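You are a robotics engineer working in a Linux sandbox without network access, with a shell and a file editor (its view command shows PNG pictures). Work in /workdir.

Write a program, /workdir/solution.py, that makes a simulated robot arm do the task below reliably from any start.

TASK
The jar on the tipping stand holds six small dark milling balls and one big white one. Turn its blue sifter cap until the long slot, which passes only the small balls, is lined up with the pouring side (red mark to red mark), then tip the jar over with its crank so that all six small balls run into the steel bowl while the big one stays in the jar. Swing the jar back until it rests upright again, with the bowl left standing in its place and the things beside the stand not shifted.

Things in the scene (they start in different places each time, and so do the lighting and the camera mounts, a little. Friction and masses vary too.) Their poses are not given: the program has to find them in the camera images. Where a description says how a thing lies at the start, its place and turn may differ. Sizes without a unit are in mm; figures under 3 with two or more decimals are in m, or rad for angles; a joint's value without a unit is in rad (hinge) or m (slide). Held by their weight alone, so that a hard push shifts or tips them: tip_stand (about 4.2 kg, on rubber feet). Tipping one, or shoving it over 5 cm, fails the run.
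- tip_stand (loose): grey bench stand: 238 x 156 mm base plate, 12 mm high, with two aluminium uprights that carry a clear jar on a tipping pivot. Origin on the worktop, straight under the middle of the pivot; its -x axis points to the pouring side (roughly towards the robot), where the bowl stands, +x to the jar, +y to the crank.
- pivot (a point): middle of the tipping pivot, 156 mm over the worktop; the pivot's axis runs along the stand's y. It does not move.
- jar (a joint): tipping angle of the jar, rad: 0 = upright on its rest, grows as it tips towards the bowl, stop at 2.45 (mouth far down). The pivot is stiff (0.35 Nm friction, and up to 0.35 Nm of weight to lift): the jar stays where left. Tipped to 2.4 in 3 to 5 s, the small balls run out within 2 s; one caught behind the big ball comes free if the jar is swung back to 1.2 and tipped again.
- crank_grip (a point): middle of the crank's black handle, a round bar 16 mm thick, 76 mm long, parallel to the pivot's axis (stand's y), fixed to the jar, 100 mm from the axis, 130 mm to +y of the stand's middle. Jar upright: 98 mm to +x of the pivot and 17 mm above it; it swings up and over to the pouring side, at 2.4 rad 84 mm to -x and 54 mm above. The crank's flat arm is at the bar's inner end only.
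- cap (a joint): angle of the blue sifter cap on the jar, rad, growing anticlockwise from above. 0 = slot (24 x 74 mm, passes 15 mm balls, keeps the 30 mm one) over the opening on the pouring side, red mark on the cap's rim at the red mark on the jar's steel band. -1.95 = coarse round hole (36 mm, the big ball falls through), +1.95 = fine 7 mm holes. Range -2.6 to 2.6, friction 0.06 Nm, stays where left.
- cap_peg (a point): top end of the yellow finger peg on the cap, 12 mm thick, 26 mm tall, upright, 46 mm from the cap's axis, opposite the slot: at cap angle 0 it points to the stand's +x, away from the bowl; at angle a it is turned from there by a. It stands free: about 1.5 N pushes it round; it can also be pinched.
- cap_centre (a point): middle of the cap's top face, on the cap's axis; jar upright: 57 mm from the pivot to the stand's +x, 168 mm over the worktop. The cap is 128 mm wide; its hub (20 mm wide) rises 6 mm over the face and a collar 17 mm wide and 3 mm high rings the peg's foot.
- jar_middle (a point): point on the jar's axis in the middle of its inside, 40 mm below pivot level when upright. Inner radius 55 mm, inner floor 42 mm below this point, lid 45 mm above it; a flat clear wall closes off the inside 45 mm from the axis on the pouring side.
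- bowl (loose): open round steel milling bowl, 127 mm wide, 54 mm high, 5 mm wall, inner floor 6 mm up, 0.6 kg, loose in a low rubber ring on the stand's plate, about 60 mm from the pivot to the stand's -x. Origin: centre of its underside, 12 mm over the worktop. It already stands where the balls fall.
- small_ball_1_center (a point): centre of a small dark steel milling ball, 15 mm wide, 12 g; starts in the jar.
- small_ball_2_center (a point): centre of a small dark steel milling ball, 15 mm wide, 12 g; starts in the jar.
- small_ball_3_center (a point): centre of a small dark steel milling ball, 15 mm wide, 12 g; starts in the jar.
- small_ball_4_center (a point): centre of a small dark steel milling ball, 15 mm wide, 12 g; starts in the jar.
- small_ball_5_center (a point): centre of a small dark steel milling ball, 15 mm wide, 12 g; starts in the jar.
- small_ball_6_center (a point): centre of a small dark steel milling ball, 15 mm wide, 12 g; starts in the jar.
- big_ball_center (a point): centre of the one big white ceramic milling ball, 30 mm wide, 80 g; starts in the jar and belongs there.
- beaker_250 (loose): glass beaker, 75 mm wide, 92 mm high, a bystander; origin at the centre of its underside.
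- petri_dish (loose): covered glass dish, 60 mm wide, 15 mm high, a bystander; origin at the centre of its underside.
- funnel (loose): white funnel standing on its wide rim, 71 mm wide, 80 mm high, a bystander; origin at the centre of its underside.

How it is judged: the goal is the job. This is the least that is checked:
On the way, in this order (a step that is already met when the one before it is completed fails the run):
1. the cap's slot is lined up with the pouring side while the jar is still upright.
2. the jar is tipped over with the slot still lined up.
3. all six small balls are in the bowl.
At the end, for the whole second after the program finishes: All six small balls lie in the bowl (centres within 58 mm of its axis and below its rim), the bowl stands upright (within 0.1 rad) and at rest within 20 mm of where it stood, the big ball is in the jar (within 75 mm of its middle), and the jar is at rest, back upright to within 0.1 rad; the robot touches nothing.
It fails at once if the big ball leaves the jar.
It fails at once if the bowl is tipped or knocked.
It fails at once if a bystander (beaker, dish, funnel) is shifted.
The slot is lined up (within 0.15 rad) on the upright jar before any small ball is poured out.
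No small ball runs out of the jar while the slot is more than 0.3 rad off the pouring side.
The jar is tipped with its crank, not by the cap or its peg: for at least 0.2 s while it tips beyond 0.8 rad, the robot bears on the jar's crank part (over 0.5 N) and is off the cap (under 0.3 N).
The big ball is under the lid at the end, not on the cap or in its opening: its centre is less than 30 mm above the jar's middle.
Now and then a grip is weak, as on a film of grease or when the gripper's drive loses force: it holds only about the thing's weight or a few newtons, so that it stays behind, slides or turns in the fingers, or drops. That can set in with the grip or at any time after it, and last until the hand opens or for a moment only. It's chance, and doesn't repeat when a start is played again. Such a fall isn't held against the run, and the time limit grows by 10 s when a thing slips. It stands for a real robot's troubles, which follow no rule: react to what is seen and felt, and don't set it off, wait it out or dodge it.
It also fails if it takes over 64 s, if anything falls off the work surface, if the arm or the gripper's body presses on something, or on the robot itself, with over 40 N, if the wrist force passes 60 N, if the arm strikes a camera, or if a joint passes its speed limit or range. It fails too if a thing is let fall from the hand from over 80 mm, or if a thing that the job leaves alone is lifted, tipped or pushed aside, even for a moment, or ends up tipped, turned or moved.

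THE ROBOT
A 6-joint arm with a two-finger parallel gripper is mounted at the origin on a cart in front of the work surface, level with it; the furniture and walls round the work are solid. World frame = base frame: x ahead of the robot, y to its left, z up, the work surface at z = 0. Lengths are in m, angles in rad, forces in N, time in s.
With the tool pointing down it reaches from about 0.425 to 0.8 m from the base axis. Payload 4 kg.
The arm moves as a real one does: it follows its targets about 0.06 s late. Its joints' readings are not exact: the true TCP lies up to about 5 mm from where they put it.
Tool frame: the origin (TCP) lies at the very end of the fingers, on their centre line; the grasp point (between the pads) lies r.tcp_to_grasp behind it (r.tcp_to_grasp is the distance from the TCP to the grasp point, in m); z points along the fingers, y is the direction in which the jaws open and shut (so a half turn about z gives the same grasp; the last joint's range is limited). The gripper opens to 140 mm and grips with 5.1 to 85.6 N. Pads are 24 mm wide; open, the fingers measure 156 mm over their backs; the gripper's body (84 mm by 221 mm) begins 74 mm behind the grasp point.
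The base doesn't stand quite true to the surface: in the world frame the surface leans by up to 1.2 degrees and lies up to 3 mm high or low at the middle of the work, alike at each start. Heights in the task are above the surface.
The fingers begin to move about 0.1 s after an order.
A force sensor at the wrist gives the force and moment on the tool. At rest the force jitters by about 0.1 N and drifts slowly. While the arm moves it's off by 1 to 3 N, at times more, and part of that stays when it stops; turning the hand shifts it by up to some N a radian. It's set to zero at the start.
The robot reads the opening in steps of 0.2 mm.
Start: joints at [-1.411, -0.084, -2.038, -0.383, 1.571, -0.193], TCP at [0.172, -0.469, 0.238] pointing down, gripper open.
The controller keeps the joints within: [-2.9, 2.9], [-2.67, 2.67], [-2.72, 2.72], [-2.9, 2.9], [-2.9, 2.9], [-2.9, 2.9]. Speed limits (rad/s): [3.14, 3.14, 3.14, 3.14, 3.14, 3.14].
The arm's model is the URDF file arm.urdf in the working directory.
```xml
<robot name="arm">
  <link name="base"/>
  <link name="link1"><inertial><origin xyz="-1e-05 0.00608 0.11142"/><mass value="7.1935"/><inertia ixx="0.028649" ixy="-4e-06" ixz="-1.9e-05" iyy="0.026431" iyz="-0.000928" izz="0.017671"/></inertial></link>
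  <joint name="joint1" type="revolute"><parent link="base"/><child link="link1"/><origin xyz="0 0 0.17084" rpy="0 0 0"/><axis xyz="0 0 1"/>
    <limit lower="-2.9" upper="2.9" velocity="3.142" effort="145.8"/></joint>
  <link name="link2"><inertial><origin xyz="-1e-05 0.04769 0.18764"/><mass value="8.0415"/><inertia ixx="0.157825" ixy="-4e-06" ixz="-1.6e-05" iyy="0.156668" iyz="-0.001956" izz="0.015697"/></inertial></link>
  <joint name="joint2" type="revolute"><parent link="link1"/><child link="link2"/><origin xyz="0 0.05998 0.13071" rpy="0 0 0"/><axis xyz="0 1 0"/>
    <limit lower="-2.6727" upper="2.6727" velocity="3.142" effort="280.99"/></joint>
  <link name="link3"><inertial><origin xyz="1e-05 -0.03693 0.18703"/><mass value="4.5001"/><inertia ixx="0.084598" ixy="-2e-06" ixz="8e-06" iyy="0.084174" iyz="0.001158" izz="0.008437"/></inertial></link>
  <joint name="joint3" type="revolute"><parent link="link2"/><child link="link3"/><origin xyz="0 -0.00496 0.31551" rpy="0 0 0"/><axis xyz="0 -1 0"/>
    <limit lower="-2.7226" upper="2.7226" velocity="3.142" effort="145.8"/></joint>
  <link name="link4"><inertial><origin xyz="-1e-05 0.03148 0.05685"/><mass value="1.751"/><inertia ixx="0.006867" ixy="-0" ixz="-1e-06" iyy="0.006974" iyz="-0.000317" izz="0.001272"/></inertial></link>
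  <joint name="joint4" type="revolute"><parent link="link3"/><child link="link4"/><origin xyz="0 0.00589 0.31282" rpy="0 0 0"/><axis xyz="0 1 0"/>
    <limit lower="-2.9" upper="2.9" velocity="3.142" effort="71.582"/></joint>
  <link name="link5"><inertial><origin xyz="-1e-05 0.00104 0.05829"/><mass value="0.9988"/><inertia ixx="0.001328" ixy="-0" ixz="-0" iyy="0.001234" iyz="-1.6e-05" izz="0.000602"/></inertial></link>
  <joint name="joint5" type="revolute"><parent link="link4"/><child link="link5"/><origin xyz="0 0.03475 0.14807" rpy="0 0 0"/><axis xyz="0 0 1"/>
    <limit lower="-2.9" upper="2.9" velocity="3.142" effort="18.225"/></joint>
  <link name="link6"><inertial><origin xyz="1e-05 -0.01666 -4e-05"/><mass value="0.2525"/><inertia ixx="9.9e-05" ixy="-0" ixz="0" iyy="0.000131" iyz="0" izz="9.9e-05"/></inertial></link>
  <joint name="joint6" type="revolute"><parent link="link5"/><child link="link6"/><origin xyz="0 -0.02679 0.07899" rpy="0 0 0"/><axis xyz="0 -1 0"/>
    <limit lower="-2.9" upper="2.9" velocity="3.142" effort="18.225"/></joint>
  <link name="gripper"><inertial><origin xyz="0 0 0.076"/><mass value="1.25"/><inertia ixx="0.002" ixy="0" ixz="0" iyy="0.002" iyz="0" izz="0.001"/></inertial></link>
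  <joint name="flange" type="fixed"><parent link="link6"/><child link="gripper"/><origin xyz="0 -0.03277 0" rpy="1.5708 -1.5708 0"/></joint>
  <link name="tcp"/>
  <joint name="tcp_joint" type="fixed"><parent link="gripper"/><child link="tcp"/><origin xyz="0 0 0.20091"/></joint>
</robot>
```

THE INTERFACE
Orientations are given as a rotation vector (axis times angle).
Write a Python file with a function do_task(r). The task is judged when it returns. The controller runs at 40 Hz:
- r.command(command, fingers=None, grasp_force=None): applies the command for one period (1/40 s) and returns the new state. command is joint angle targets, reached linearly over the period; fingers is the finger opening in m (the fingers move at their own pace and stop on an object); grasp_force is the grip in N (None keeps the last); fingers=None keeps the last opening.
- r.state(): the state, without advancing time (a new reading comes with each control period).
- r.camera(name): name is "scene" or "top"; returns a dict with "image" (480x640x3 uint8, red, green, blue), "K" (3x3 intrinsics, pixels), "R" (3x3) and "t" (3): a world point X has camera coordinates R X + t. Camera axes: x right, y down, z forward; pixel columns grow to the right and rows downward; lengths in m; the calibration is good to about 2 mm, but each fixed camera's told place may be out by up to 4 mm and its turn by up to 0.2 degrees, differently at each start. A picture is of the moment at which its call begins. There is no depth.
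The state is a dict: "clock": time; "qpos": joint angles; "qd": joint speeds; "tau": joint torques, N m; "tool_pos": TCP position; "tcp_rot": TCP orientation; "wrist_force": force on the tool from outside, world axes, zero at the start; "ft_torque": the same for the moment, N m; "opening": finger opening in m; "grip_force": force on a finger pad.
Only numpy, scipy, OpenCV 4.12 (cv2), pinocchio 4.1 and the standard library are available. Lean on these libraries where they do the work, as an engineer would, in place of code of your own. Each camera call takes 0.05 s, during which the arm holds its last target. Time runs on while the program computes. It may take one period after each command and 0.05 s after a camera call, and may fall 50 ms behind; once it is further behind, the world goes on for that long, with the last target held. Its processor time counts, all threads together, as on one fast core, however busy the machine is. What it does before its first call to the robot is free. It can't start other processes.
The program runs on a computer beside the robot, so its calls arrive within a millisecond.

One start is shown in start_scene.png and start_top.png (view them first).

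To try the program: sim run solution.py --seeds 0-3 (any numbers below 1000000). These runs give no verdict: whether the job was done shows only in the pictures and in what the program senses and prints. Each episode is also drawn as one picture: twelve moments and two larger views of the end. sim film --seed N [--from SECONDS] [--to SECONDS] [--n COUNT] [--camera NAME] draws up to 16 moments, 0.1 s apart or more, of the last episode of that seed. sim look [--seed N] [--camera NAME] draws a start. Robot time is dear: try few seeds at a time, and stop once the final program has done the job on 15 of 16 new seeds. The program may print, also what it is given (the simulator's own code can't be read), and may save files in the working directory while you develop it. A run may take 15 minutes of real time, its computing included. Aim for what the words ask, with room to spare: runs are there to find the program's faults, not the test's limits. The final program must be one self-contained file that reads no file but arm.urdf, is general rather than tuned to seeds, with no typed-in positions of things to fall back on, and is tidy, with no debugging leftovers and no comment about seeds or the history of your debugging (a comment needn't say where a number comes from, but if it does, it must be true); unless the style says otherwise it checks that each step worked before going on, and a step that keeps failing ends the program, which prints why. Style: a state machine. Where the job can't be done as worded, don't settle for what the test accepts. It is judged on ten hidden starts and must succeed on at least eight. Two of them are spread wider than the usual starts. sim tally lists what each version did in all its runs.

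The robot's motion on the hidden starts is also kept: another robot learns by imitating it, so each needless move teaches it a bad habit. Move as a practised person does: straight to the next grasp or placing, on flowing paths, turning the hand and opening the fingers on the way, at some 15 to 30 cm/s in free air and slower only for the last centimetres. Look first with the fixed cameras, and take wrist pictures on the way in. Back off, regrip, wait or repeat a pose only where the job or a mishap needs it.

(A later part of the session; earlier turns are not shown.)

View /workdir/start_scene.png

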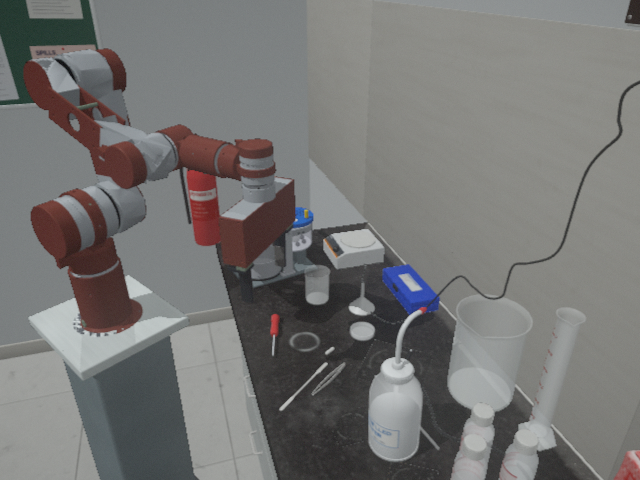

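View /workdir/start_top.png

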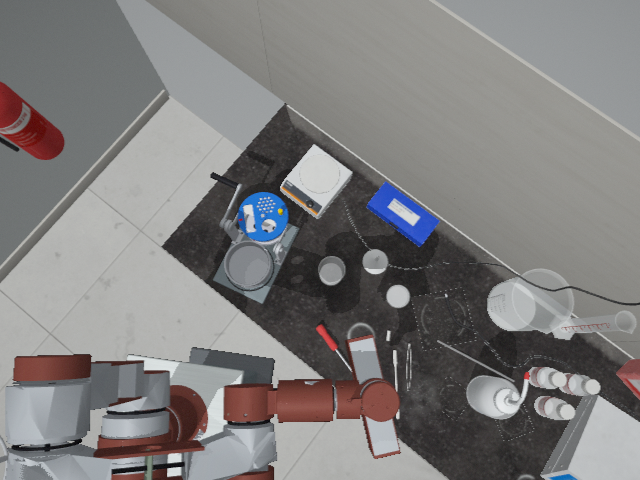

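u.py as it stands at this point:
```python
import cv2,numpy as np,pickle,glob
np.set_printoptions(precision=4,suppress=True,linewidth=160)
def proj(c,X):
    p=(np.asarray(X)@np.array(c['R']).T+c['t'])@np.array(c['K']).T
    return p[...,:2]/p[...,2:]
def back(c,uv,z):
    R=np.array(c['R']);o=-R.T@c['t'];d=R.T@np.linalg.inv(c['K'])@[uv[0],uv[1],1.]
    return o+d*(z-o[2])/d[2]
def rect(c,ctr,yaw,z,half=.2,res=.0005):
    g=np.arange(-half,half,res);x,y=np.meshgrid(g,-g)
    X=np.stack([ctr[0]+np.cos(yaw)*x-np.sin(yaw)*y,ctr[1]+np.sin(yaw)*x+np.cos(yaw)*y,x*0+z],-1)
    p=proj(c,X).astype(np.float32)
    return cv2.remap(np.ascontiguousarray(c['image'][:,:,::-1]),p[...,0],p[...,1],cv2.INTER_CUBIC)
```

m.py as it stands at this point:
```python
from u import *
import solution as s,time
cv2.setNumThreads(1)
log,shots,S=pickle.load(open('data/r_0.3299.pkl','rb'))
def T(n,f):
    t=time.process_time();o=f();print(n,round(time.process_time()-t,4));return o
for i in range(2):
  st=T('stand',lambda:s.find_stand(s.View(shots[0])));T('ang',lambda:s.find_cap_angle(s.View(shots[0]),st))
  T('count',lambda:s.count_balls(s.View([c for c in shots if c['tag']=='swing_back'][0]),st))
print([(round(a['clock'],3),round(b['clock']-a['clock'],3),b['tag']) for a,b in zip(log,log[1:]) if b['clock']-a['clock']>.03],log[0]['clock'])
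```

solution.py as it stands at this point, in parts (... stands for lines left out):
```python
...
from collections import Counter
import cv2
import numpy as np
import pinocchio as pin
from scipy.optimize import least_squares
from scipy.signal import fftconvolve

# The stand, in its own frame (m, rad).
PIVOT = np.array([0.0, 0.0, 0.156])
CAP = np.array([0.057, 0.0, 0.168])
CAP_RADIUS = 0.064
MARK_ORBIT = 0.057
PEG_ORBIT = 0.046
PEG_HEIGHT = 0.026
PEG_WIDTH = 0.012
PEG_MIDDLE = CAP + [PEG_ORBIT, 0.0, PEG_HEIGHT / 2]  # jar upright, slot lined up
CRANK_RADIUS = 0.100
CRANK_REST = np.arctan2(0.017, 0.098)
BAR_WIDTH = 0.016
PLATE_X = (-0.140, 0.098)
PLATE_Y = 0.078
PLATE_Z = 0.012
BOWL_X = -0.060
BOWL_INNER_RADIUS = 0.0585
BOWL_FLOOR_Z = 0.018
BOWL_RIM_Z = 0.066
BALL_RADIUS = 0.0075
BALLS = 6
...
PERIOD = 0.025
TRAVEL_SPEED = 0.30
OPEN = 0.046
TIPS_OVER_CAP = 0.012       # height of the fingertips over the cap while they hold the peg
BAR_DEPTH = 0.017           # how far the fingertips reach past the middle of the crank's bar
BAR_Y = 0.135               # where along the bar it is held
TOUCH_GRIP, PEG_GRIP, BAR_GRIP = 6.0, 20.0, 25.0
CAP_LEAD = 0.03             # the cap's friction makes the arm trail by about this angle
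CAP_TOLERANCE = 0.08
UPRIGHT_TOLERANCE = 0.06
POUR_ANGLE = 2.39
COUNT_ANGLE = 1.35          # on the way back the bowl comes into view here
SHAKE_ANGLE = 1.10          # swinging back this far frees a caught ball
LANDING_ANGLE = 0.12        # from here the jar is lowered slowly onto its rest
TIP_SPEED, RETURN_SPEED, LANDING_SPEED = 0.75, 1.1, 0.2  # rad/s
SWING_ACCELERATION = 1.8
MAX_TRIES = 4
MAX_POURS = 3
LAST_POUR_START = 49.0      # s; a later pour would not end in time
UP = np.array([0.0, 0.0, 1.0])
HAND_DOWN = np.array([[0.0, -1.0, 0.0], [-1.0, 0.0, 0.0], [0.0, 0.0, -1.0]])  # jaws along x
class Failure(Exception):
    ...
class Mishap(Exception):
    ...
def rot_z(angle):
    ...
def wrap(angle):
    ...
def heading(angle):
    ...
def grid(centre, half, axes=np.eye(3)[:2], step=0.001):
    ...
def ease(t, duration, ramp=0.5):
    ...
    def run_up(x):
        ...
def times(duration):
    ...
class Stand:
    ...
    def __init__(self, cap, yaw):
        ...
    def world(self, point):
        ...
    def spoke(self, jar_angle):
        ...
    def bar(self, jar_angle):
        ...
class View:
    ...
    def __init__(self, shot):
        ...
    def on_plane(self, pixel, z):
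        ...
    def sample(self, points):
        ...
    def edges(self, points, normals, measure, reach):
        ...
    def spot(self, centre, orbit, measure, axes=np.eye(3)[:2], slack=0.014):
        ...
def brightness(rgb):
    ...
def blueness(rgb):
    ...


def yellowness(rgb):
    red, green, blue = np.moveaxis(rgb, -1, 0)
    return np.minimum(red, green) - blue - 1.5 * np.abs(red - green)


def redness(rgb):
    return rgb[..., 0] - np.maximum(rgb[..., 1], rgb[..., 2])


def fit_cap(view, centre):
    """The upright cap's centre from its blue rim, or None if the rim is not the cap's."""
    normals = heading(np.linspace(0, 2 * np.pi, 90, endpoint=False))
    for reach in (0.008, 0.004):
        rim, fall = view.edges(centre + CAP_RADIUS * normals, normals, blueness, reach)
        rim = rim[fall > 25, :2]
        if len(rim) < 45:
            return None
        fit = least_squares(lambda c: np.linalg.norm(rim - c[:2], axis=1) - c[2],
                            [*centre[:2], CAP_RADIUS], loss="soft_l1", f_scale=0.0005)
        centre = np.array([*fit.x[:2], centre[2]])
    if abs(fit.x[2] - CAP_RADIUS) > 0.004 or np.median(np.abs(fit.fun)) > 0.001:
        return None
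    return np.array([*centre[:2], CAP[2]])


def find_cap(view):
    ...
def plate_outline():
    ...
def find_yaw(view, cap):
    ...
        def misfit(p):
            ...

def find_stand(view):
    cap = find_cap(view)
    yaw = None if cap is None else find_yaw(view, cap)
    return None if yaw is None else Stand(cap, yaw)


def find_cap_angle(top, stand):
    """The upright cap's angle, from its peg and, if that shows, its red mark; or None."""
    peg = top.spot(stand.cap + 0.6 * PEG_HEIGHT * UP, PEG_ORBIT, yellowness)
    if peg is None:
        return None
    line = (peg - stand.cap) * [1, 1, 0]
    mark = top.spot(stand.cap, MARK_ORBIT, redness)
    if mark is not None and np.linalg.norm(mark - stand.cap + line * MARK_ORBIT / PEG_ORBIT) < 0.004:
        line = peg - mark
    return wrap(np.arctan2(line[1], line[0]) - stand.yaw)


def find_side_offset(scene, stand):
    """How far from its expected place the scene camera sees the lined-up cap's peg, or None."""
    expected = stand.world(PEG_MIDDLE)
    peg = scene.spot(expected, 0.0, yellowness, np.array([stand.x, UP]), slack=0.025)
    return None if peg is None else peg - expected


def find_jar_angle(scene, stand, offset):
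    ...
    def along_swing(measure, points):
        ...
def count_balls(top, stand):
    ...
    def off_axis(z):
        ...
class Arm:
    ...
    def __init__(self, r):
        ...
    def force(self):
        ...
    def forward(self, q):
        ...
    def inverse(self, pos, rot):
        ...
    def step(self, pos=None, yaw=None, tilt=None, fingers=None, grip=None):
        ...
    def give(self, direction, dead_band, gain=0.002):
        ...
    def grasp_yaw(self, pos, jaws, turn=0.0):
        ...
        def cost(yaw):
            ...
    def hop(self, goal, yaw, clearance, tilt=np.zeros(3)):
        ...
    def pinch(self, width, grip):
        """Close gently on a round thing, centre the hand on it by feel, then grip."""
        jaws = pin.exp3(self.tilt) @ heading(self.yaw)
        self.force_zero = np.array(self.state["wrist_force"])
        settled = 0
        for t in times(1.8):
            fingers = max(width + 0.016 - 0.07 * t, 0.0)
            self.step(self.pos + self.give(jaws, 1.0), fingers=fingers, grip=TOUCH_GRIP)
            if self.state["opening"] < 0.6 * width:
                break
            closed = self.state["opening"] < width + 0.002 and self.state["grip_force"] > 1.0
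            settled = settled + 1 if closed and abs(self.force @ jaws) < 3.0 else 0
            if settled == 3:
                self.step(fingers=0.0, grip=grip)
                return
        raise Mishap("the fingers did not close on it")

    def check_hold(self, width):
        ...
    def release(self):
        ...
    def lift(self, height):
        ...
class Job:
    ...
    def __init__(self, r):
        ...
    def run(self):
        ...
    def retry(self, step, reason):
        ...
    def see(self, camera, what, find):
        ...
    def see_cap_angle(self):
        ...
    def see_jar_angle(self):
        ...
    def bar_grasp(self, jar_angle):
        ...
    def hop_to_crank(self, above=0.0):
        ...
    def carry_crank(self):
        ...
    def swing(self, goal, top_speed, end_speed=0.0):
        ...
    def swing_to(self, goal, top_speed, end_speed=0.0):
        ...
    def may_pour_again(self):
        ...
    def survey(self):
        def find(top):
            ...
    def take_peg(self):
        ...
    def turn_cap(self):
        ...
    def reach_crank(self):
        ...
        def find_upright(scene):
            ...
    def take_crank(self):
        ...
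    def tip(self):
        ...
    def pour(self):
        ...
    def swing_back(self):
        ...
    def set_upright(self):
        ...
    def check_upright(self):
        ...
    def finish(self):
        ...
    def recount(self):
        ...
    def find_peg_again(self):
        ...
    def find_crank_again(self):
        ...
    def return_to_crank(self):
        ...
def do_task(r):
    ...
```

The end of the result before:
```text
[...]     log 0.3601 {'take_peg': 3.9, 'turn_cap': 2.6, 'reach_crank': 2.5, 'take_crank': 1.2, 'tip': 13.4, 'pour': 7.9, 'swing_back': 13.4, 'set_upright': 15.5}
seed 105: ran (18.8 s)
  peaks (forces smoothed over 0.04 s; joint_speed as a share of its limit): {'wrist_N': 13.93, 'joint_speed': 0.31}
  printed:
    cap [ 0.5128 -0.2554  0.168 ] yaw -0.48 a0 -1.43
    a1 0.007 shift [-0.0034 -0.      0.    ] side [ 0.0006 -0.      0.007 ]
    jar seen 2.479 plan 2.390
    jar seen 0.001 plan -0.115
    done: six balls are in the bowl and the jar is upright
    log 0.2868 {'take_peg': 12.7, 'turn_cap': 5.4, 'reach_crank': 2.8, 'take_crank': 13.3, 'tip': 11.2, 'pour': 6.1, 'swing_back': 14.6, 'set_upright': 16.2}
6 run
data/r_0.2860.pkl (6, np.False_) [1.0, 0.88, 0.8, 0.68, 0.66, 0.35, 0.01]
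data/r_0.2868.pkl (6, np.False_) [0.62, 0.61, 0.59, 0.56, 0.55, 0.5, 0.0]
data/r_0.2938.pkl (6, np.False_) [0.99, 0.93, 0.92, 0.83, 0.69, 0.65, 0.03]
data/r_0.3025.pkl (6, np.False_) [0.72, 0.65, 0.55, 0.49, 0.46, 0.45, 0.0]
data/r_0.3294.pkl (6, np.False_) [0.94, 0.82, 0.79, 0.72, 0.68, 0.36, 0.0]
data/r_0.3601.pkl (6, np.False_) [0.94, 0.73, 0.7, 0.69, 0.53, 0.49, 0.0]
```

```bash
cd /workdir; sed -i 's/max(width + 0.016 - 0.07 \* t, 0.0)/max(width + 0.021 - 0.07 * t, 0.0)/' solution.py
seq 200 231 | xargs -P4 -I{} sim look --seed {} --camera top > looks.txt 2>&1; cat > m.py <<'E'
from u import *
import solution as s
for f in sorted(glob.glob('data/r_*')):
  log,shots,S=pickle.load(open(f,'rb'));st=s.find_stand(s.View(shots[0]));c=s.find_cap(s.View(shots[-2]))
  print(f,'cap moved mm',c is not None and (c-st.cap)*1e3,'end cap angle %.3f'%s.find_cap_angle(s.View(shots[-2]),st))
c0=pickle.load(open(sorted(glob.glob('data/c_*'))[1],'rb'))['top']
for f in sorted(set(l.split()[-1] for l in open('looks.txt') if l.startswith('picture'))):
  im=cv2.imread(f)[:,:,::-1].astype(float);o=[]
  for g,b,tint in((1,0,(1,1,1)),(.55,0,(1,1,1)),(1.25,0,(1,1,1)),(.7,50,(1,1,1)),(1,0,(1.1,1,.85)),(1,0,(.88,1,1.1))):
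    v=s.View(dict(c0,image=np.clip(im*g*tint+b,0,255).astype(np.uint8)));st=s.find_stand(v)
    a=st and s.find_cap_angle(v,st);o.append([*st.cap[:2],st.yaw,a] if a is not None else [np.nan]*4)
  o=np.array(o);print(f[-11:],o[0],'spread',np.ptp(o,axis=0))
E
python3 m.py
```

```bash
cd /workdir; sed -n '/^class Arm/,$p' solution.py; awk 'length>100' solution.py
```

```text
data/r_0.2860.pkl cap moved mm [-0.1513 -0.3678  0.    ] end cap angle -0.021
data/r_0.2868.pkl cap moved mm [-0.0044  0.0796  0.    ] end cap angle 0.006
data/r_0.2938.pkl cap moved mm [-0.0809 -0.1063  0.    ] end cap angle -0.030
data/r_0.3025.pkl cap moved mm [-0.0512 -0.0309  0.    ] end cap angle -0.012
data/r_0.3294.pkl cap moved mm [-0.0466 -0.051   0.    ] end cap angle 0.071
data/r_0.3601.pkl cap moved mm [-0.0769  0.0768  0.    ] end cap angle 0.027
look_21.png [ 0.4905 -0.2079 -0.8341 -2.3959] spread [0.0002 0.0001 0.0004 0.0039]
look_22.png [ 0.5447 -0.1725 -0.4639 -2.1185] spread [0.0003 0.0001 0.0009 0.0043]
look_23.png [ 0.5336 -0.2366 -0.5042 -1.647 ] spread [0.0002 0.0001 0.0009 0.0022]
look_24.png [ 0.5606 -0.1314 -0.7272 -1.7836] spread [0.0002 0.     0.0001 0.0016]
look_25.png [ 0.5075 -0.2225 -0.6229 -1.2756] spread [0.0001 0.0001 0.0006 0.0018]
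look_26.png [ 0.5983 -0.2172 -0.8525 -2.366 ] spread [0.0002 0.     0.0005 0.0006]
look_27.png [ 0.5682 -0.0834 -0.2393 -1.6366] spread [0.0003 0.0001 0.0006 0.0052]
look_28.png [ 0.5243 -0.2485 -0.5453 -2.3166] spread [0.0004 0.0001 0.0008 0.0021]
look_29.png [ 0.5597 -0.1833 -0.3404 -1.4386] spread [0.0002 0.0001 0.0008 0.0052]
look_30.png [ 0.5616 -0.1111 -0.4621 -1.2881] spread [0.0003 0.0001 0.0003 0.0439]
look_31.png [ 0.511  -0.2059 -0.4738 -2.2897] spread [0.0002 0.0001 0.0006 0.0007]
look_32.png [ 0.5722 -0.1351 -0.4995 -0.9697] spread [0.0003 0.     0.001  0.0069]
look_33.png [ 0.5773 -0.1958 -0.7104 -1.2864] spread [0.0003 0.0001 0.0002 0.0051]
look_34.png [ 0.5695 -0.1601 -0.4817 -2.0303] spread [0.0003 0.0001 0.0001 0.0063]
look_35.png [ 0.4778 -0.2646 -0.3631 -0.9782] spread [0.0002 0.0001 0.0002 0.005 ]
look_36.png [ 0.6472 -0.0674 -0.4353 -2.0314] spread [0.0003 0.0001 0.0001 0.0031]
look_37.png [ 0.61   -0.1524 -0.5488 -1.4214] spread [0.0003 0.0001 0.0005 0.0055]
look_38.png [ 0.55   -0.1949 -0.5462 -1.3281] spread [0.0002 0.0001 0.0003 0.0049]
look_39.png [ 0.6082 -0.1102 -0.7186 -1.9338] spread [0.0003 0.0001 0.0004 0.0006]
look_40.png [ 0.5079 -0.2506 -0.6635 -2.2465] spread [0.0001 0.     0.0005 0.0014]
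look_41.png [ 0.5357 -0.263  -0.453  -1.7595] spread [0.0003 0.0001 0.0011 0.0218]
look_42.png [ 0.5645 -0.0842 -0.1429 -1.3984] spread [0.0003 0.0002 0.0007 0.0061]
look_43.png [ 0.5834 -0.0832 -0.4568 -1.894 ] spread [0.0003 0.0001 0.0047 0.0048]
look_44.png [ 0.5015 -0.2263 -0.632  -1.6474] spread [0.0002 0.     0.0004 0.0032]
look_45.png [ 0.4737 -0.2794 -0.7407 -1.3701] spread [0.0001 0.     0.0003 0.0048]
look_46.png [ 0.5764 -0.1549 -0.8621 -1.8067] spread [0.0004 0.0002 0.0003 0.0012]
look_47.png [ 0.5924 -0.1119 -0.1374 -2.1878] spread [0.0003 0.0001 0.0001 0.0029]
look_48.png [ 0.5519 -0.0628 -0.5378 -1.1431] spread [0.0003 0.0001 0.0009 0.0076]
look_49.png [ 0.5468 -0.2047 -0.738  -2.2575] spread [0.0004 0.0001 0.     0.0025]
look_50.png [ 0.5481 -0.1385 -0.8017 -1.3719] spread [0.0003 0.0001 0.0002 0.0038]
look_51.png [ 0.505  -0.2438 -0.8091 -1.1808] spread [0.     0.0001 0.0003 0.0034]
look_52.png [ 0.5094 -0.2071 -0.6705 -1.6339] spread [0.0002 0.0001 0.0006 0.003 ]
```

```text
class Arm:
    """Moves the hand by its TCP position, its yaw and its tilt (a rotation vector) off vertical."""

    def __init__(self, r):
        self.r = r
        self.model = pin.buildModelFromUrdf("arm.urdf")
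        self.data = self.model.createData()
        self.tcp = self.model.getFrameId("tcp")
        self.state = r.state()
        self.q = np.array(self.state["qpos"], float)
        pose = self.forward(self.q)
        self.pos = pose.translation.copy()
        self.yaw = np.arctan2(-pose.rotation[1, 1], -pose.rotation[0, 1])
        self.tilt = pin.log3(pose.rotation @ (rot_z(self.yaw) @ HAND_DOWN).T)
        self.force_zero = np.zeros(3)

    @property
    def force(self):
        return np.asarray(self.state["wrist_force"]) - self.force_zero

    def forward(self, q):
        pin.framesForwardKinematics(self.model, self.data, q)
        return self.data.oMf[self.tcp]

    def inverse(self, pos, rot):
        q = self.q.copy()
        for _ in range(20):
            pose = self.forward(q)
            error = np.r_[pos - pose.translation, pin.log3(rot @ pose.rotation.T)]
            if np.linalg.norm(error) < 1e-5:
                if np.all(np.abs(q) < self.model.upperPositionLimit - 0.02) \
                        and np.all(np.abs(q - self.q) < 0.9 * self.model.velocityLimit * PERIOD):
                    return q
                break
            jacobian = pin.computeFrameJacobian(self.model, self.data, q, self.tcp,
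                                                pin.LOCAL_WORLD_ALIGNED)
            q += np.linalg.lstsq(jacobian, error, rcond=None)[0]
        raise Failure(f"the arm cannot follow the path at {np.round(pos, 3)}")

    def step(self, pos=None, yaw=None, tilt=None, fingers=None, grip=None):
        """One control period; what is left out stays as it is."""
        pos = self.pos if pos is None else pos
        yaw = self.yaw if yaw is None else yaw
        tilt = self.tilt if tilt is None else tilt
        self.q = self.inverse(pos, pin.exp3(tilt) @ rot_z(yaw) @ HAND_DOWN)
        self.pos, self.yaw, self.tilt = pos, yaw, tilt
        self.state = self.r.command(self.q, fingers=fingers, grasp_force=grip)

    def give(self, direction, dead_band, gain=0.002):
        """This period's move along `direction`, yielding to the force beyond the dead band."""
        push = self.force @ direction
        excess = push - np.clip(push, -dead_band, dead_band)
        return direction * np.clip(gain * excess, -0.02, 0.02) * PERIOD

    def grasp_yaw(self, pos, jaws, turn=0.0):
        """The nearest hand yaw with the jaws along `jaws` that leaves the last joint room to turn."""
        swivel = wrap(np.arctan2(pos[1], pos[0]) - np.arctan2(self.pos[1], self.pos[0]))

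        def cost(yaw):
            last_joint = self.q[5] + swivel - (yaw - self.yaw)
            beyond = max(abs(last_joint), abs(last_joint - turn), 2.6) - 2.6
            return abs(last_joint - self.q[5]) + 100 * beyond

        nearest = self.yaw + wrap(2 * (jaws - self.yaw)) / 2
        return min((nearest - np.pi, nearest, nearest + np.pi), key=cost)

    def hop(self, goal, yaw, clearance, tilt=np.zeros(3)):
        """Rise to `clearance` over `goal`, cross over and come down on it, in one blended move."""
        start, start_yaw, start_tilt = self.pos, self.yaw, self.tilt
        up = pin.exp3(tilt) @ UP
        above = (start - goal) @ up
        drop = max(clearance, above, 0.0)
        rise = drop - above
        across = goal - start + above * up
        distance = np.linalg.norm(across)
        rise_time, drop_time = 0.45 + 5 * rise, 0.55 + 7 * drop
        ramp_time = min(0.2 + 4 * distance, 0.6)
        cross_time = ramp_time + max(distance / TRAVEL_SPEED, abs(yaw - start_yaw) / 1.2,
                                     np.linalg.norm(tilt - start_tilt) / 0.6)
        cross_start = min(8 * rise, 0.5 * rise_time)
        drop_start = max(cross_start + cross_time - 0.5 * drop_time, cross_start)
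        end = max(rise_time, cross_start + cross_time, drop_start + drop_time if drop > 0 else 0)
        for t in times(end):
            crossed = ease(t - cross_start, cross_time, min(ramp_time / cross_time, 0.5))
            lift = rise * ease(t, rise_time) - drop * ease(t - drop_start, drop_time)
            self.step(start + crossed * across + lift * up, start_yaw + crossed * (yaw - start_yaw),
                      start_tilt + crossed * (tilt - start_tilt), OPEN)
            if t > drop_start + 0.3 * drop_time and self.force @ up > 10.0:
                self.lift(0.02)
                raise Mishap("the fingers came down on something")

    def pinch(self, width, grip):
        """Close gently on a round thing, centre the hand on it by feel, then grip."""
        jaws = pin.exp3(self.tilt) @ heading(self.yaw)
        self.force_zero = np.array(self.state["wrist_force"])
        settled = 0
        for t in times(1.8):
            fingers = max(width + 0.021 - 0.07 * t, 0.0)
            self.step(self.pos + self.give(jaws, 1.0), fingers=fingers, grip=TOUCH_GRIP)
            if self.state["opening"] < 0.6 * width:
                break
            closed = self.state["opening"] < width + 0.002 and self.state["grip_force"] > 1.0
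            settled = settled + 1 if closed and abs(self.force @ jaws) < 3.0 else 0
            if settled == 3:
                self.step(fingers=0.0, grip=grip)
                return
        raise Mishap("the fingers did not close on it")

    def check_hold(self, width):
        if not width - 0.004 < self.state["opening"] < width + 0.006:
            raise Mishap("it slipped in the fingers")
        if np.linalg.norm(self.force) > 25.0:
            raise Mishap("it jammed")

    def release(self):
        """Open until the fingers are free; they finish opening during the next move."""
        held = self.state["opening"]
        for _ in times(0.5):
            self.step(fingers=OPEN)
            if self.state["opening"] > min(held + 0.006, OPEN - 0.002):
                break

    def lift(self, height):
        """Let go and draw the hand straight back."""
        self.release()
        start, up, duration = self.pos, pin.exp3(self.tilt) @ UP, 0.45 + 5 * height
        for t in times(duration):
            self.step(start + height * ease(t, duration) * up)


# ---------------------------------------------------------------- the job

class Job:
    """The state machine: each state is a method that returns the next state, or None."""

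    def __init__(self, r):
        self.r = r
        self.arm = Arm(r)
        self.stand = None
        self.cap_angle = None
        self.jar_angle = 0.0
        self.jar_speed = 0.0
        self.shift = np.zeros(3)        # where the arm feels the stand, less where it was seen
        self.bar_shift = np.zeros(3)    # the same for the crank's bar while it is held
        self.side_offset = None         # the same for where the scene camera sees the stand
        self.upright_reading = None     # what that camera reads for the upright jar
        self.pours = 0
        self.balls_seen = 0
        self.with_crank = self.tip      # the state that follows taking the crank
        self.tries = Counter()

    def run(self):
        state = self.survey
        while state is not None:
            try:
                state = state()
            except Mishap as mishap:
                self.retry(state.__name__, str(mishap))
                cap_is_set = self.upright_reading is not None
                state = self.find_crank_again if cap_is_set else self.find_peg_again

    def retry(self, step, reason):
        self.tries[step] += 1
        if self.tries[step] >= MAX_TRIES:
            raise Failure(f"{step} keeps failing: {reason}")
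        print(f"{step}: {reason}; trying again")

    def see(self, camera, what, find):
        """The result of find(view), from up to three pictures."""
        for _ in range(3):
            found = find(View(self.r.camera(camera)))
            if found is not None:
                return found
        raise Failure(f"the {camera} camera does not show {what}")

    def see_cap_angle(self):
        return self.see("top", "the cap's peg", lambda top: find_cap_angle(top, self.stand))

    def see_jar_angle(self):
        return self.see("scene", "the jar's cap", lambda scene: find_jar_angle(
            scene, self.stand, self.side_offset)) - self.upright_reading

    def bar_grasp(self, jar_angle):
        """TCP position and hand tilt for holding the bar at a jar angle.

        Where the stand is turned away from the arm, the forearm would hide the bowl from
        the top camera, so there the hand leans over with the crank.
        """
        stand = self.stand
        turned_away = wrap(np.arctan2(stand.cap[1], stand.cap[0]) - stand.yaw)
        tilt = -stand.y * np.clip(turned_away - 0.2, 0.0, 0.7) * ease(jar_angle, 1.6, 0.3)
        return stand.bar(jar_angle) + self.shift - BAR_DEPTH * pin.exp3(tilt) @ UP, tilt

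    def hop_to_crank(self, above=0.0):
        goal, tilt = self.bar_grasp(self.jar_angle)
        astride = np.linalg.norm(np.cross(goal - self.arm.pos, pin.exp3(tilt) @ UP)) < 0.010
        self.arm.hop(goal + above * UP, self.arm.grasp_yaw(goal, self.stand.yaw),
                     0.0 if astride else 0.054 - above, tilt)

    def carry_crank(self):
        """One period with the bar in the hand, yielding across its path."""
        arm, stand = self.arm, self.stand
        self.bar_shift += arm.give(stand.spoke(self.jar_angle), 3.5) + arm.give(stand.y, 1.5)
        self.bar_shift[2] *= 0.985  # keeps the turning bar from rolling out of the pads
        pos, tilt = self.bar_grasp(self.jar_angle)
        arm.step(pos + self.bar_shift, tilt=tilt)
        arm.check_hold(BAR_WIDTH)

    def swing(self, goal, top_speed, end_speed=0.0):
        """Carry the crank to the jar angle `goal`; generates its resistance in each period."""
        way = np.sign(goal - self.jar_angle)
        while (left := way * (goal - self.jar_angle)) > 1e-4:
            wanted = way * min(top_speed, np.sqrt(end_speed ** 2 + 1.6 * SWING_ACCELERATION * left))
            self.jar_speed += np.clip(wanted - self.jar_speed,
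                                      -SWING_ACCELERATION * PERIOD, SWING_ACCELERATION * PERIOD)
            self.jar_angle += way * min(way * self.jar_speed * PERIOD, left)
            self.carry_crank()
            yield -way * self.arm.force @ self.stand.spoke(self.jar_angle + np.pi / 2)

    def swing_to(self, goal, top_speed, end_speed=0.0):
        for _ in self.swing(goal, top_speed, end_speed):
            pass

    def may_pour_again(self):
        allowed = self.pours < MAX_POURS and self.arm.state["clock"] < LAST_POUR_START
        if allowed:
            print(f"only {self.balls_seen} balls show in the bowl; pouring again")
        return allowed

    # The states.

    def survey(self):
        def find(top):
            self.stand = find_stand(top)
            return self.stand and find_cap_angle(top, self.stand)

        self.cap_angle = self.see("top", "the stand with its cap and peg", find)
        return self.take_peg if abs(self.cap_angle) > CAP_TOLERANCE else self.reach_crank

    def take_peg(self):
        """Pinch the peg with the jaws along the cap's radius, so that closing does not turn it."""
        radial = self.stand.yaw + self.cap_angle
        goal = self.stand.cap + self.shift + PEG_ORBIT * heading(radial) + TIPS_OVER_CAP * UP
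        self.arm.hop(goal, self.arm.grasp_yaw(goal, radial, -self.cap_angle), 0.045)
        self.arm.pinch(PEG_WIDTH, PEG_GRIP)
        return self.turn_cap

    def turn_cap(self):
        """Turn hand and cap as one, feeling out the cap's axis on the way."""
        arm, stand = self.arm, self.stand
        start, start_yaw = self.cap_angle, arm.yaw
        axis = arm.pos - PEG_ORBIT * heading(stand.yaw + start)
        turn = -start - np.sign(start) * CAP_LEAD
        duration = 0.6 + abs(turn) / 1.1
        for t in times(duration + 0.05):
            turned = turn * ease(t, duration, min(0.5 / duration, 0.5))
            radial = heading(stand.yaw + start + turned)
            axis = axis + arm.give(radial, 0.7) + arm.give(UP, 2.0)
            arm.step(axis + PEG_ORBIT * radial, start_yaw + turned)
            arm.check_hold(PEG_WIDTH)
        self.shift = (axis - stand.cap) @ stand.x * stand.x
        arm.release()
        return self.reach_crank

    def reach_crank(self):
        """Hop over to the crank, which also clears the view of the cap, and check the slot."""
        self.hop_to_crank()
        self.cap_angle = self.see_cap_angle()
        if abs(self.cap_angle) > CAP_TOLERANCE:
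            self.retry("turn_cap", f"the slot is {self.cap_angle:.2f} rad off")
            return self.take_peg

        def find_upright(scene):
            self.side_offset = find_side_offset(scene, self.stand)
            if self.side_offset is None:
                return None
            return find_jar_angle(scene, self.stand, self.side_offset)

        self.upright_reading = self.see("scene", "the cap and its peg", find_upright)
        return self.take_crank

    def take_crank(self):
        self.arm.pinch(BAR_WIDTH, BAR_GRIP)
        self.bar_shift = self.arm.pos - self.bar_grasp(self.jar_angle)[0]
        self.jar_speed = 0.0
        return self.with_crank

    def tip(self):
        if self.jar_angle < POUR_ANGLE:
            for resistance in self.swing(POUR_ANGLE, TIP_SPEED):
                if self.jar_angle > POUR_ANGLE - 0.2 and resistance > 12.0:
                    break  # the jar is at its stop
        self.jar_speed = 0.0
        return self.pour

    def pour(self):
        """Let the last balls run out, and check that the mouth is down."""
        for _ in times(1.8 if self.pours else 0.7):
            self.carry_crank()
        if self.see_jar_angle() < POUR_ANGLE - 0.2:
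            raise Mishap("the jar stayed behind")
        self.pours += 1
        self.with_crank = self.swing_back
        return self.swing_back

    def swing_back(self):
        """Count the balls in passing; if one is plainly missing, turn round and tip again."""
        if self.jar_angle > COUNT_ANGLE:
            self.swing_to(COUNT_ANGLE, RETURN_SPEED, 0.8)
        self.balls_seen, covered = count_balls(View(self.r.camera("top")), self.stand)
        if self.balls_seen < BALLS and not covered and self.may_pour_again():
            self.with_crank = self.tip
            self.swing_to(SHAKE_ANGLE, RETURN_SPEED)
            return self.tip
        self.with_crank = self.set_upright
        return self.set_upright

    def set_upright(self):
        """Swing on, slowly at the end, until the jar is felt to meet its rest."""
        if self.jar_angle > LANDING_ANGLE:
            self.swing_to(LANDING_ANGLE, RETURN_SPEED, LANDING_SPEED)
        least = np.inf
        for period, resistance in enumerate(self.swing(-0.25, LANDING_SPEED, LANDING_SPEED)):
            if period > 2 and resistance > max(least, 0.0) + 5.0 or resistance > 12.0:
                break
            least = min(least, resistance)
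        self.arm.step(self.arm.pos + 0.001 * UP, fingers=OPEN)
        self.arm.lift(0.055)
        return self.check_upright

    def check_upright(self):
        self.jar_angle = max(self.see_jar_angle(), 0.0)
        if self.jar_angle > UPRIGHT_TOLERANCE:
            self.retry("set_upright", f"the jar still leans {self.jar_angle:.2f} rad")
            return self.return_to_crank
        return self.finish if self.balls_seen == BALLS else self.recount

    def finish(self):
        print("done: six balls are in the bowl and the jar is upright")

    # The states after a mishap.

    def recount(self):
        """Draw the arm out of the top camera's way and count with the jar upright."""
        goal, tilt = self.bar_grasp(COUNT_ANGLE + 0.3)
        self.arm.hop(goal, self.arm.yaw, 0.0, tilt)
        self.balls_seen, _ = count_balls(View(self.r.camera("top")), self.stand)
        if self.balls_seen == BALLS:
            return self.finish
        if not self.may_pour_again():
            raise Failure(f"after {self.pours} pours only {self.balls_seen} balls show in the bowl")
        self.with_crank = self.tip
        return self.return_to_crank

    def find_peg_again(self):
        """Let go and move aside, so that the top camera shows where the cap was left."""
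        self.arm.release()
        self.hop_to_crank(above=0.06)
        self.cap_angle = self.see_cap_angle()
        return self.take_peg if abs(self.cap_angle) > CAP_TOLERANCE else self.reach_crank

    def find_crank_again(self):
        """Let go and look where the jar was left."""
        self.arm.release()
        self.jar_angle = np.clip(self.see_jar_angle(), 0.0, POUR_ANGLE)
        return self.return_to_crank

    def return_to_crank(self):
        self.hop_to_crank()
        return self.take_crank


def do_task(r):
    cv2.setNumThreads(1)
    job = Job(r)
    try:
        job.run()
    except Failure as failure:
        print(f"stopped: {failure}")
        job.arm.release()
    if mark is not None and np.linalg.norm(mark - stand.cap + line * MARK_ORBIT / PEG_ORBIT) < 0.004:
        """The nearest hand yaw with the jaws along `jaws` that leaves the last joint room to turn."""
```

```bash
cd /workdir; cat > m.py <<'E'
from u import *
import solution as s
t=[]
for f in sorted(glob.glob('data/r_*')):
  log,shots,S=pickle.load(open(f,'rb'));st=s.find_stand(s.View(shots[0]));o=[]
  for c in (shots[0],shots[1],shots[-2]):
    v=s.View(c);p=v.spot(st.cap+.6*.026*s.UP,.046,s.yellowness);m=v.spot(st.cap,.057,s.redness)
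    A=lambda d:s.wrap(np.arctan2(d[1],d[0])-st.yaw)
    o.append([A(p-st.cap),A(st.cap-m),s.find_cap_angle(v,st)])
    if '3294' in f or '2860' in f:t.append(rect(c,st.cap,st.yaw,.168,.08,.0003)[:530,:530])
  print(f,np.array(o).ravel().round(3))
for x in t:cv2.line(x,(0,267),(530,267),(0,255,0),1)
cv2.imwrite('z.png',np.vstack([np.hstack(t[:3]),np.hstack(t[3:])]))
E
python3 m.py
```

View /workdir/z.png

```text
data/r_0.2860.pkl [-1.642 -1.651 -1.647 -0.019 -0.385 -0.019 -0.021 -0.605 -0.021]
data/r_0.2868.pkl [-1.435 -1.432 -1.433  0.002  0.011  0.007  0.003  0.009  0.006]
data/r_0.2938.pkl [-2.2   -2.202 -2.201 -0.029  0.023 -0.029 -0.03  -0.128 -0.03 ]
data/r_0.3025.pkl [-1.132 -1.135 -1.134 -0.017 -0.007 -0.011 -0.017 -0.007 -0.012]
data/r_0.3294.pkl [-2.386 -2.381 -2.383  0.07   0.028  0.046  0.069  0.072  0.071]
data/r_0.3601.pkl [-1.156 -1.155 -1.155  0.028  0.029  0.028  0.026  0.028  0.027]
```

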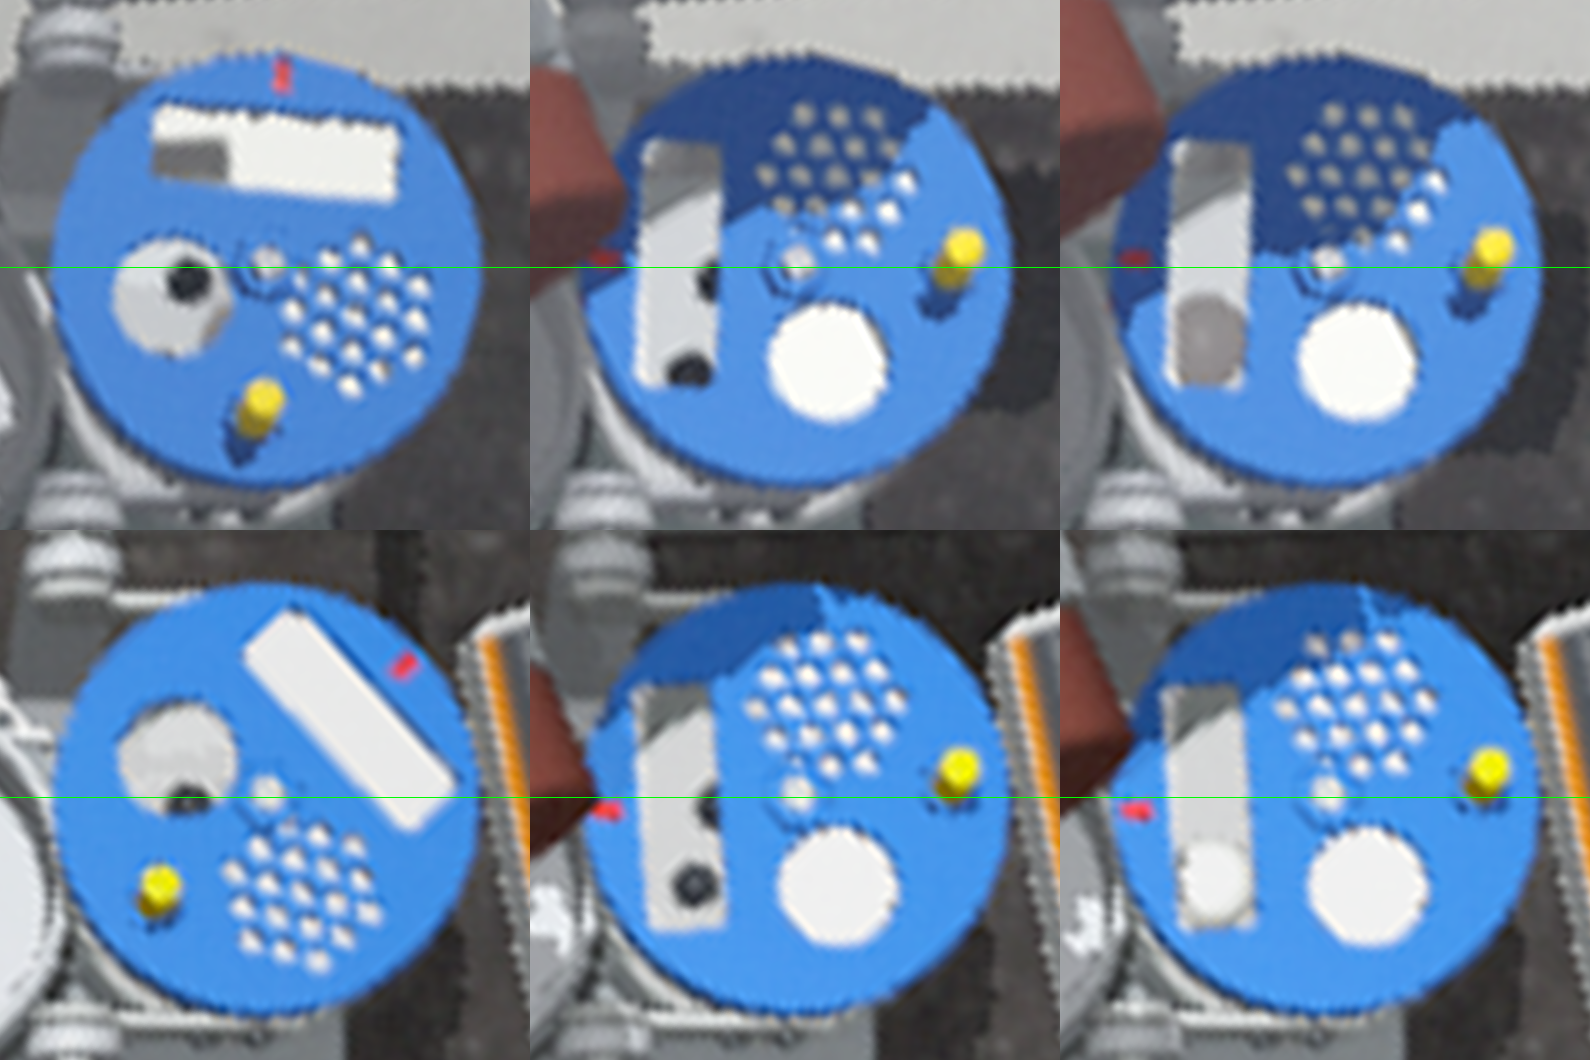

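```bash
cd /workdir; python3 - <<'E'
s=open('solution.py').read()
def between(a,b,new):
    global s
    i=s.index(a);j=s.index(b,i);s=s[:i]+new+s[j:]
between("def find_cap_angle","def find_side_offset",'''def find_cap_angle(top, stand):
    """The upright cap's angle, from its yellow peg, or None."""
    peg = top.spot(stand.cap + 0.6 * PEG_HEIGHT * UP, PEG_ORBIT, yellowness)
    if peg is None:
        return None
    line = peg - stand.cap
    return wrap(np.arctan2(line[1], line[0]) - stand.yaw)


''')
between("def redness","def fit_cap","")
s=s.replace("MARK_ORBIT = 0.057\n","").replace("The nearest hand yaw with the jaws along `jaws` that leaves the last joint room to turn.","The nearest yaw with the jaws along `jaws` that leaves the last joint room for `turn`.")
open('solution.py','w').write(s)
E
cat > m.py <<'E'
from u import *
import solution as s,pinocchio as pin
for f in sorted(glob.glob('data/r_*')+glob.glob('old/r_*')):
  log,shots,S=pickle.load(open(f,'rb'));st=s.find_stand(s.View(shots[0]))
  a0=s.find_cap_angle(s.View(shots[0]),st)
  if any(l['tag']=='find_peg_again' for l in log) or shots[1]['tag']!='reach_crank':continue
  a1=s.find_cap_angle(s.View(shots[1]),st)
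  L=[l for l in log if l['tag']=='turn_cap' and l['grip_force']>10];P=np.array([l['tool_pos'] for l in L]);a=a0
  for d in np.diff(P,axis=0):
    da=d@s.heading(st.yaw+a+np.pi/2)/.046;a+=d@s.heading(st.yaw+a+da/2+np.pi/2)/.046
  F=[l for l in log if l['tag']=='take_peg'][0]
  print(f,'a0 %.2f a1 %.3f odo %.3f  diff %.3f'%(a0,a1,a,a1-a),'Fend',S.T@np.mean([l['wrist_force'] for l in log if l['tag']=='take_crank'][:4],0))
E
python3 m.py
```

```text
data/r_0.2860.pkl a0 -1.64 a1 -0.019 odo -0.022  diff 0.003 Fend [ 0.0725  0.0233 -0.1091]
data/r_0.2868.pkl a0 -1.43 a1 0.002 odo 0.002  diff -0.000 Fend [-0.0373 -0.745   0.0433]
data/r_0.2938.pkl a0 -2.20 a1 -0.029 odo -0.064  diff 0.035 Fend [-0.2503  0.3383  0.1066]
data/r_0.3025.pkl a0 -1.13 a1 -0.017 odo -0.012  diff -0.005 Fend [-0.0453 -0.4797  0.2904]
data/r_0.3294.pkl a0 -2.39 a1 0.070 odo 0.074  diff -0.005 Fend [-0.2143 -0.4314 -0.1599]
data/r_0.3601.pkl a0 -1.16 a1 0.028 odo 0.029  diff -0.001 Fend [-0.5597 -0.3994 -0.2203]
old/r_0.3048.pkl a0 -2.22 a1 -0.024 odo -0.017  diff -0.007 Fend [ 0.8089  0.3704 -0.0557]
old/r_0.3066.pkl a0 -2.23 a1 -0.053 odo -0.026  diff -0.027 Fend [-0.1586 -0.3354 -0.2231]
old/r_0.3080.pkl a0 -1.41 a1 -0.044 odo -0.022  diff -0.022 Fend [-0.4425 -1.031  -0.4149]
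old/r_0.3136.pkl a0 -1.34 a1 -0.036 odo -0.029  diff -0.007 Fend [-0.2257 -0.6411 -0.5334]
old/r_0.3433.pkl a0 -1.19 a1 0.024 odo 0.013  diff 0.012 Fend [-0.3266 -0.5581  0.6269]
```

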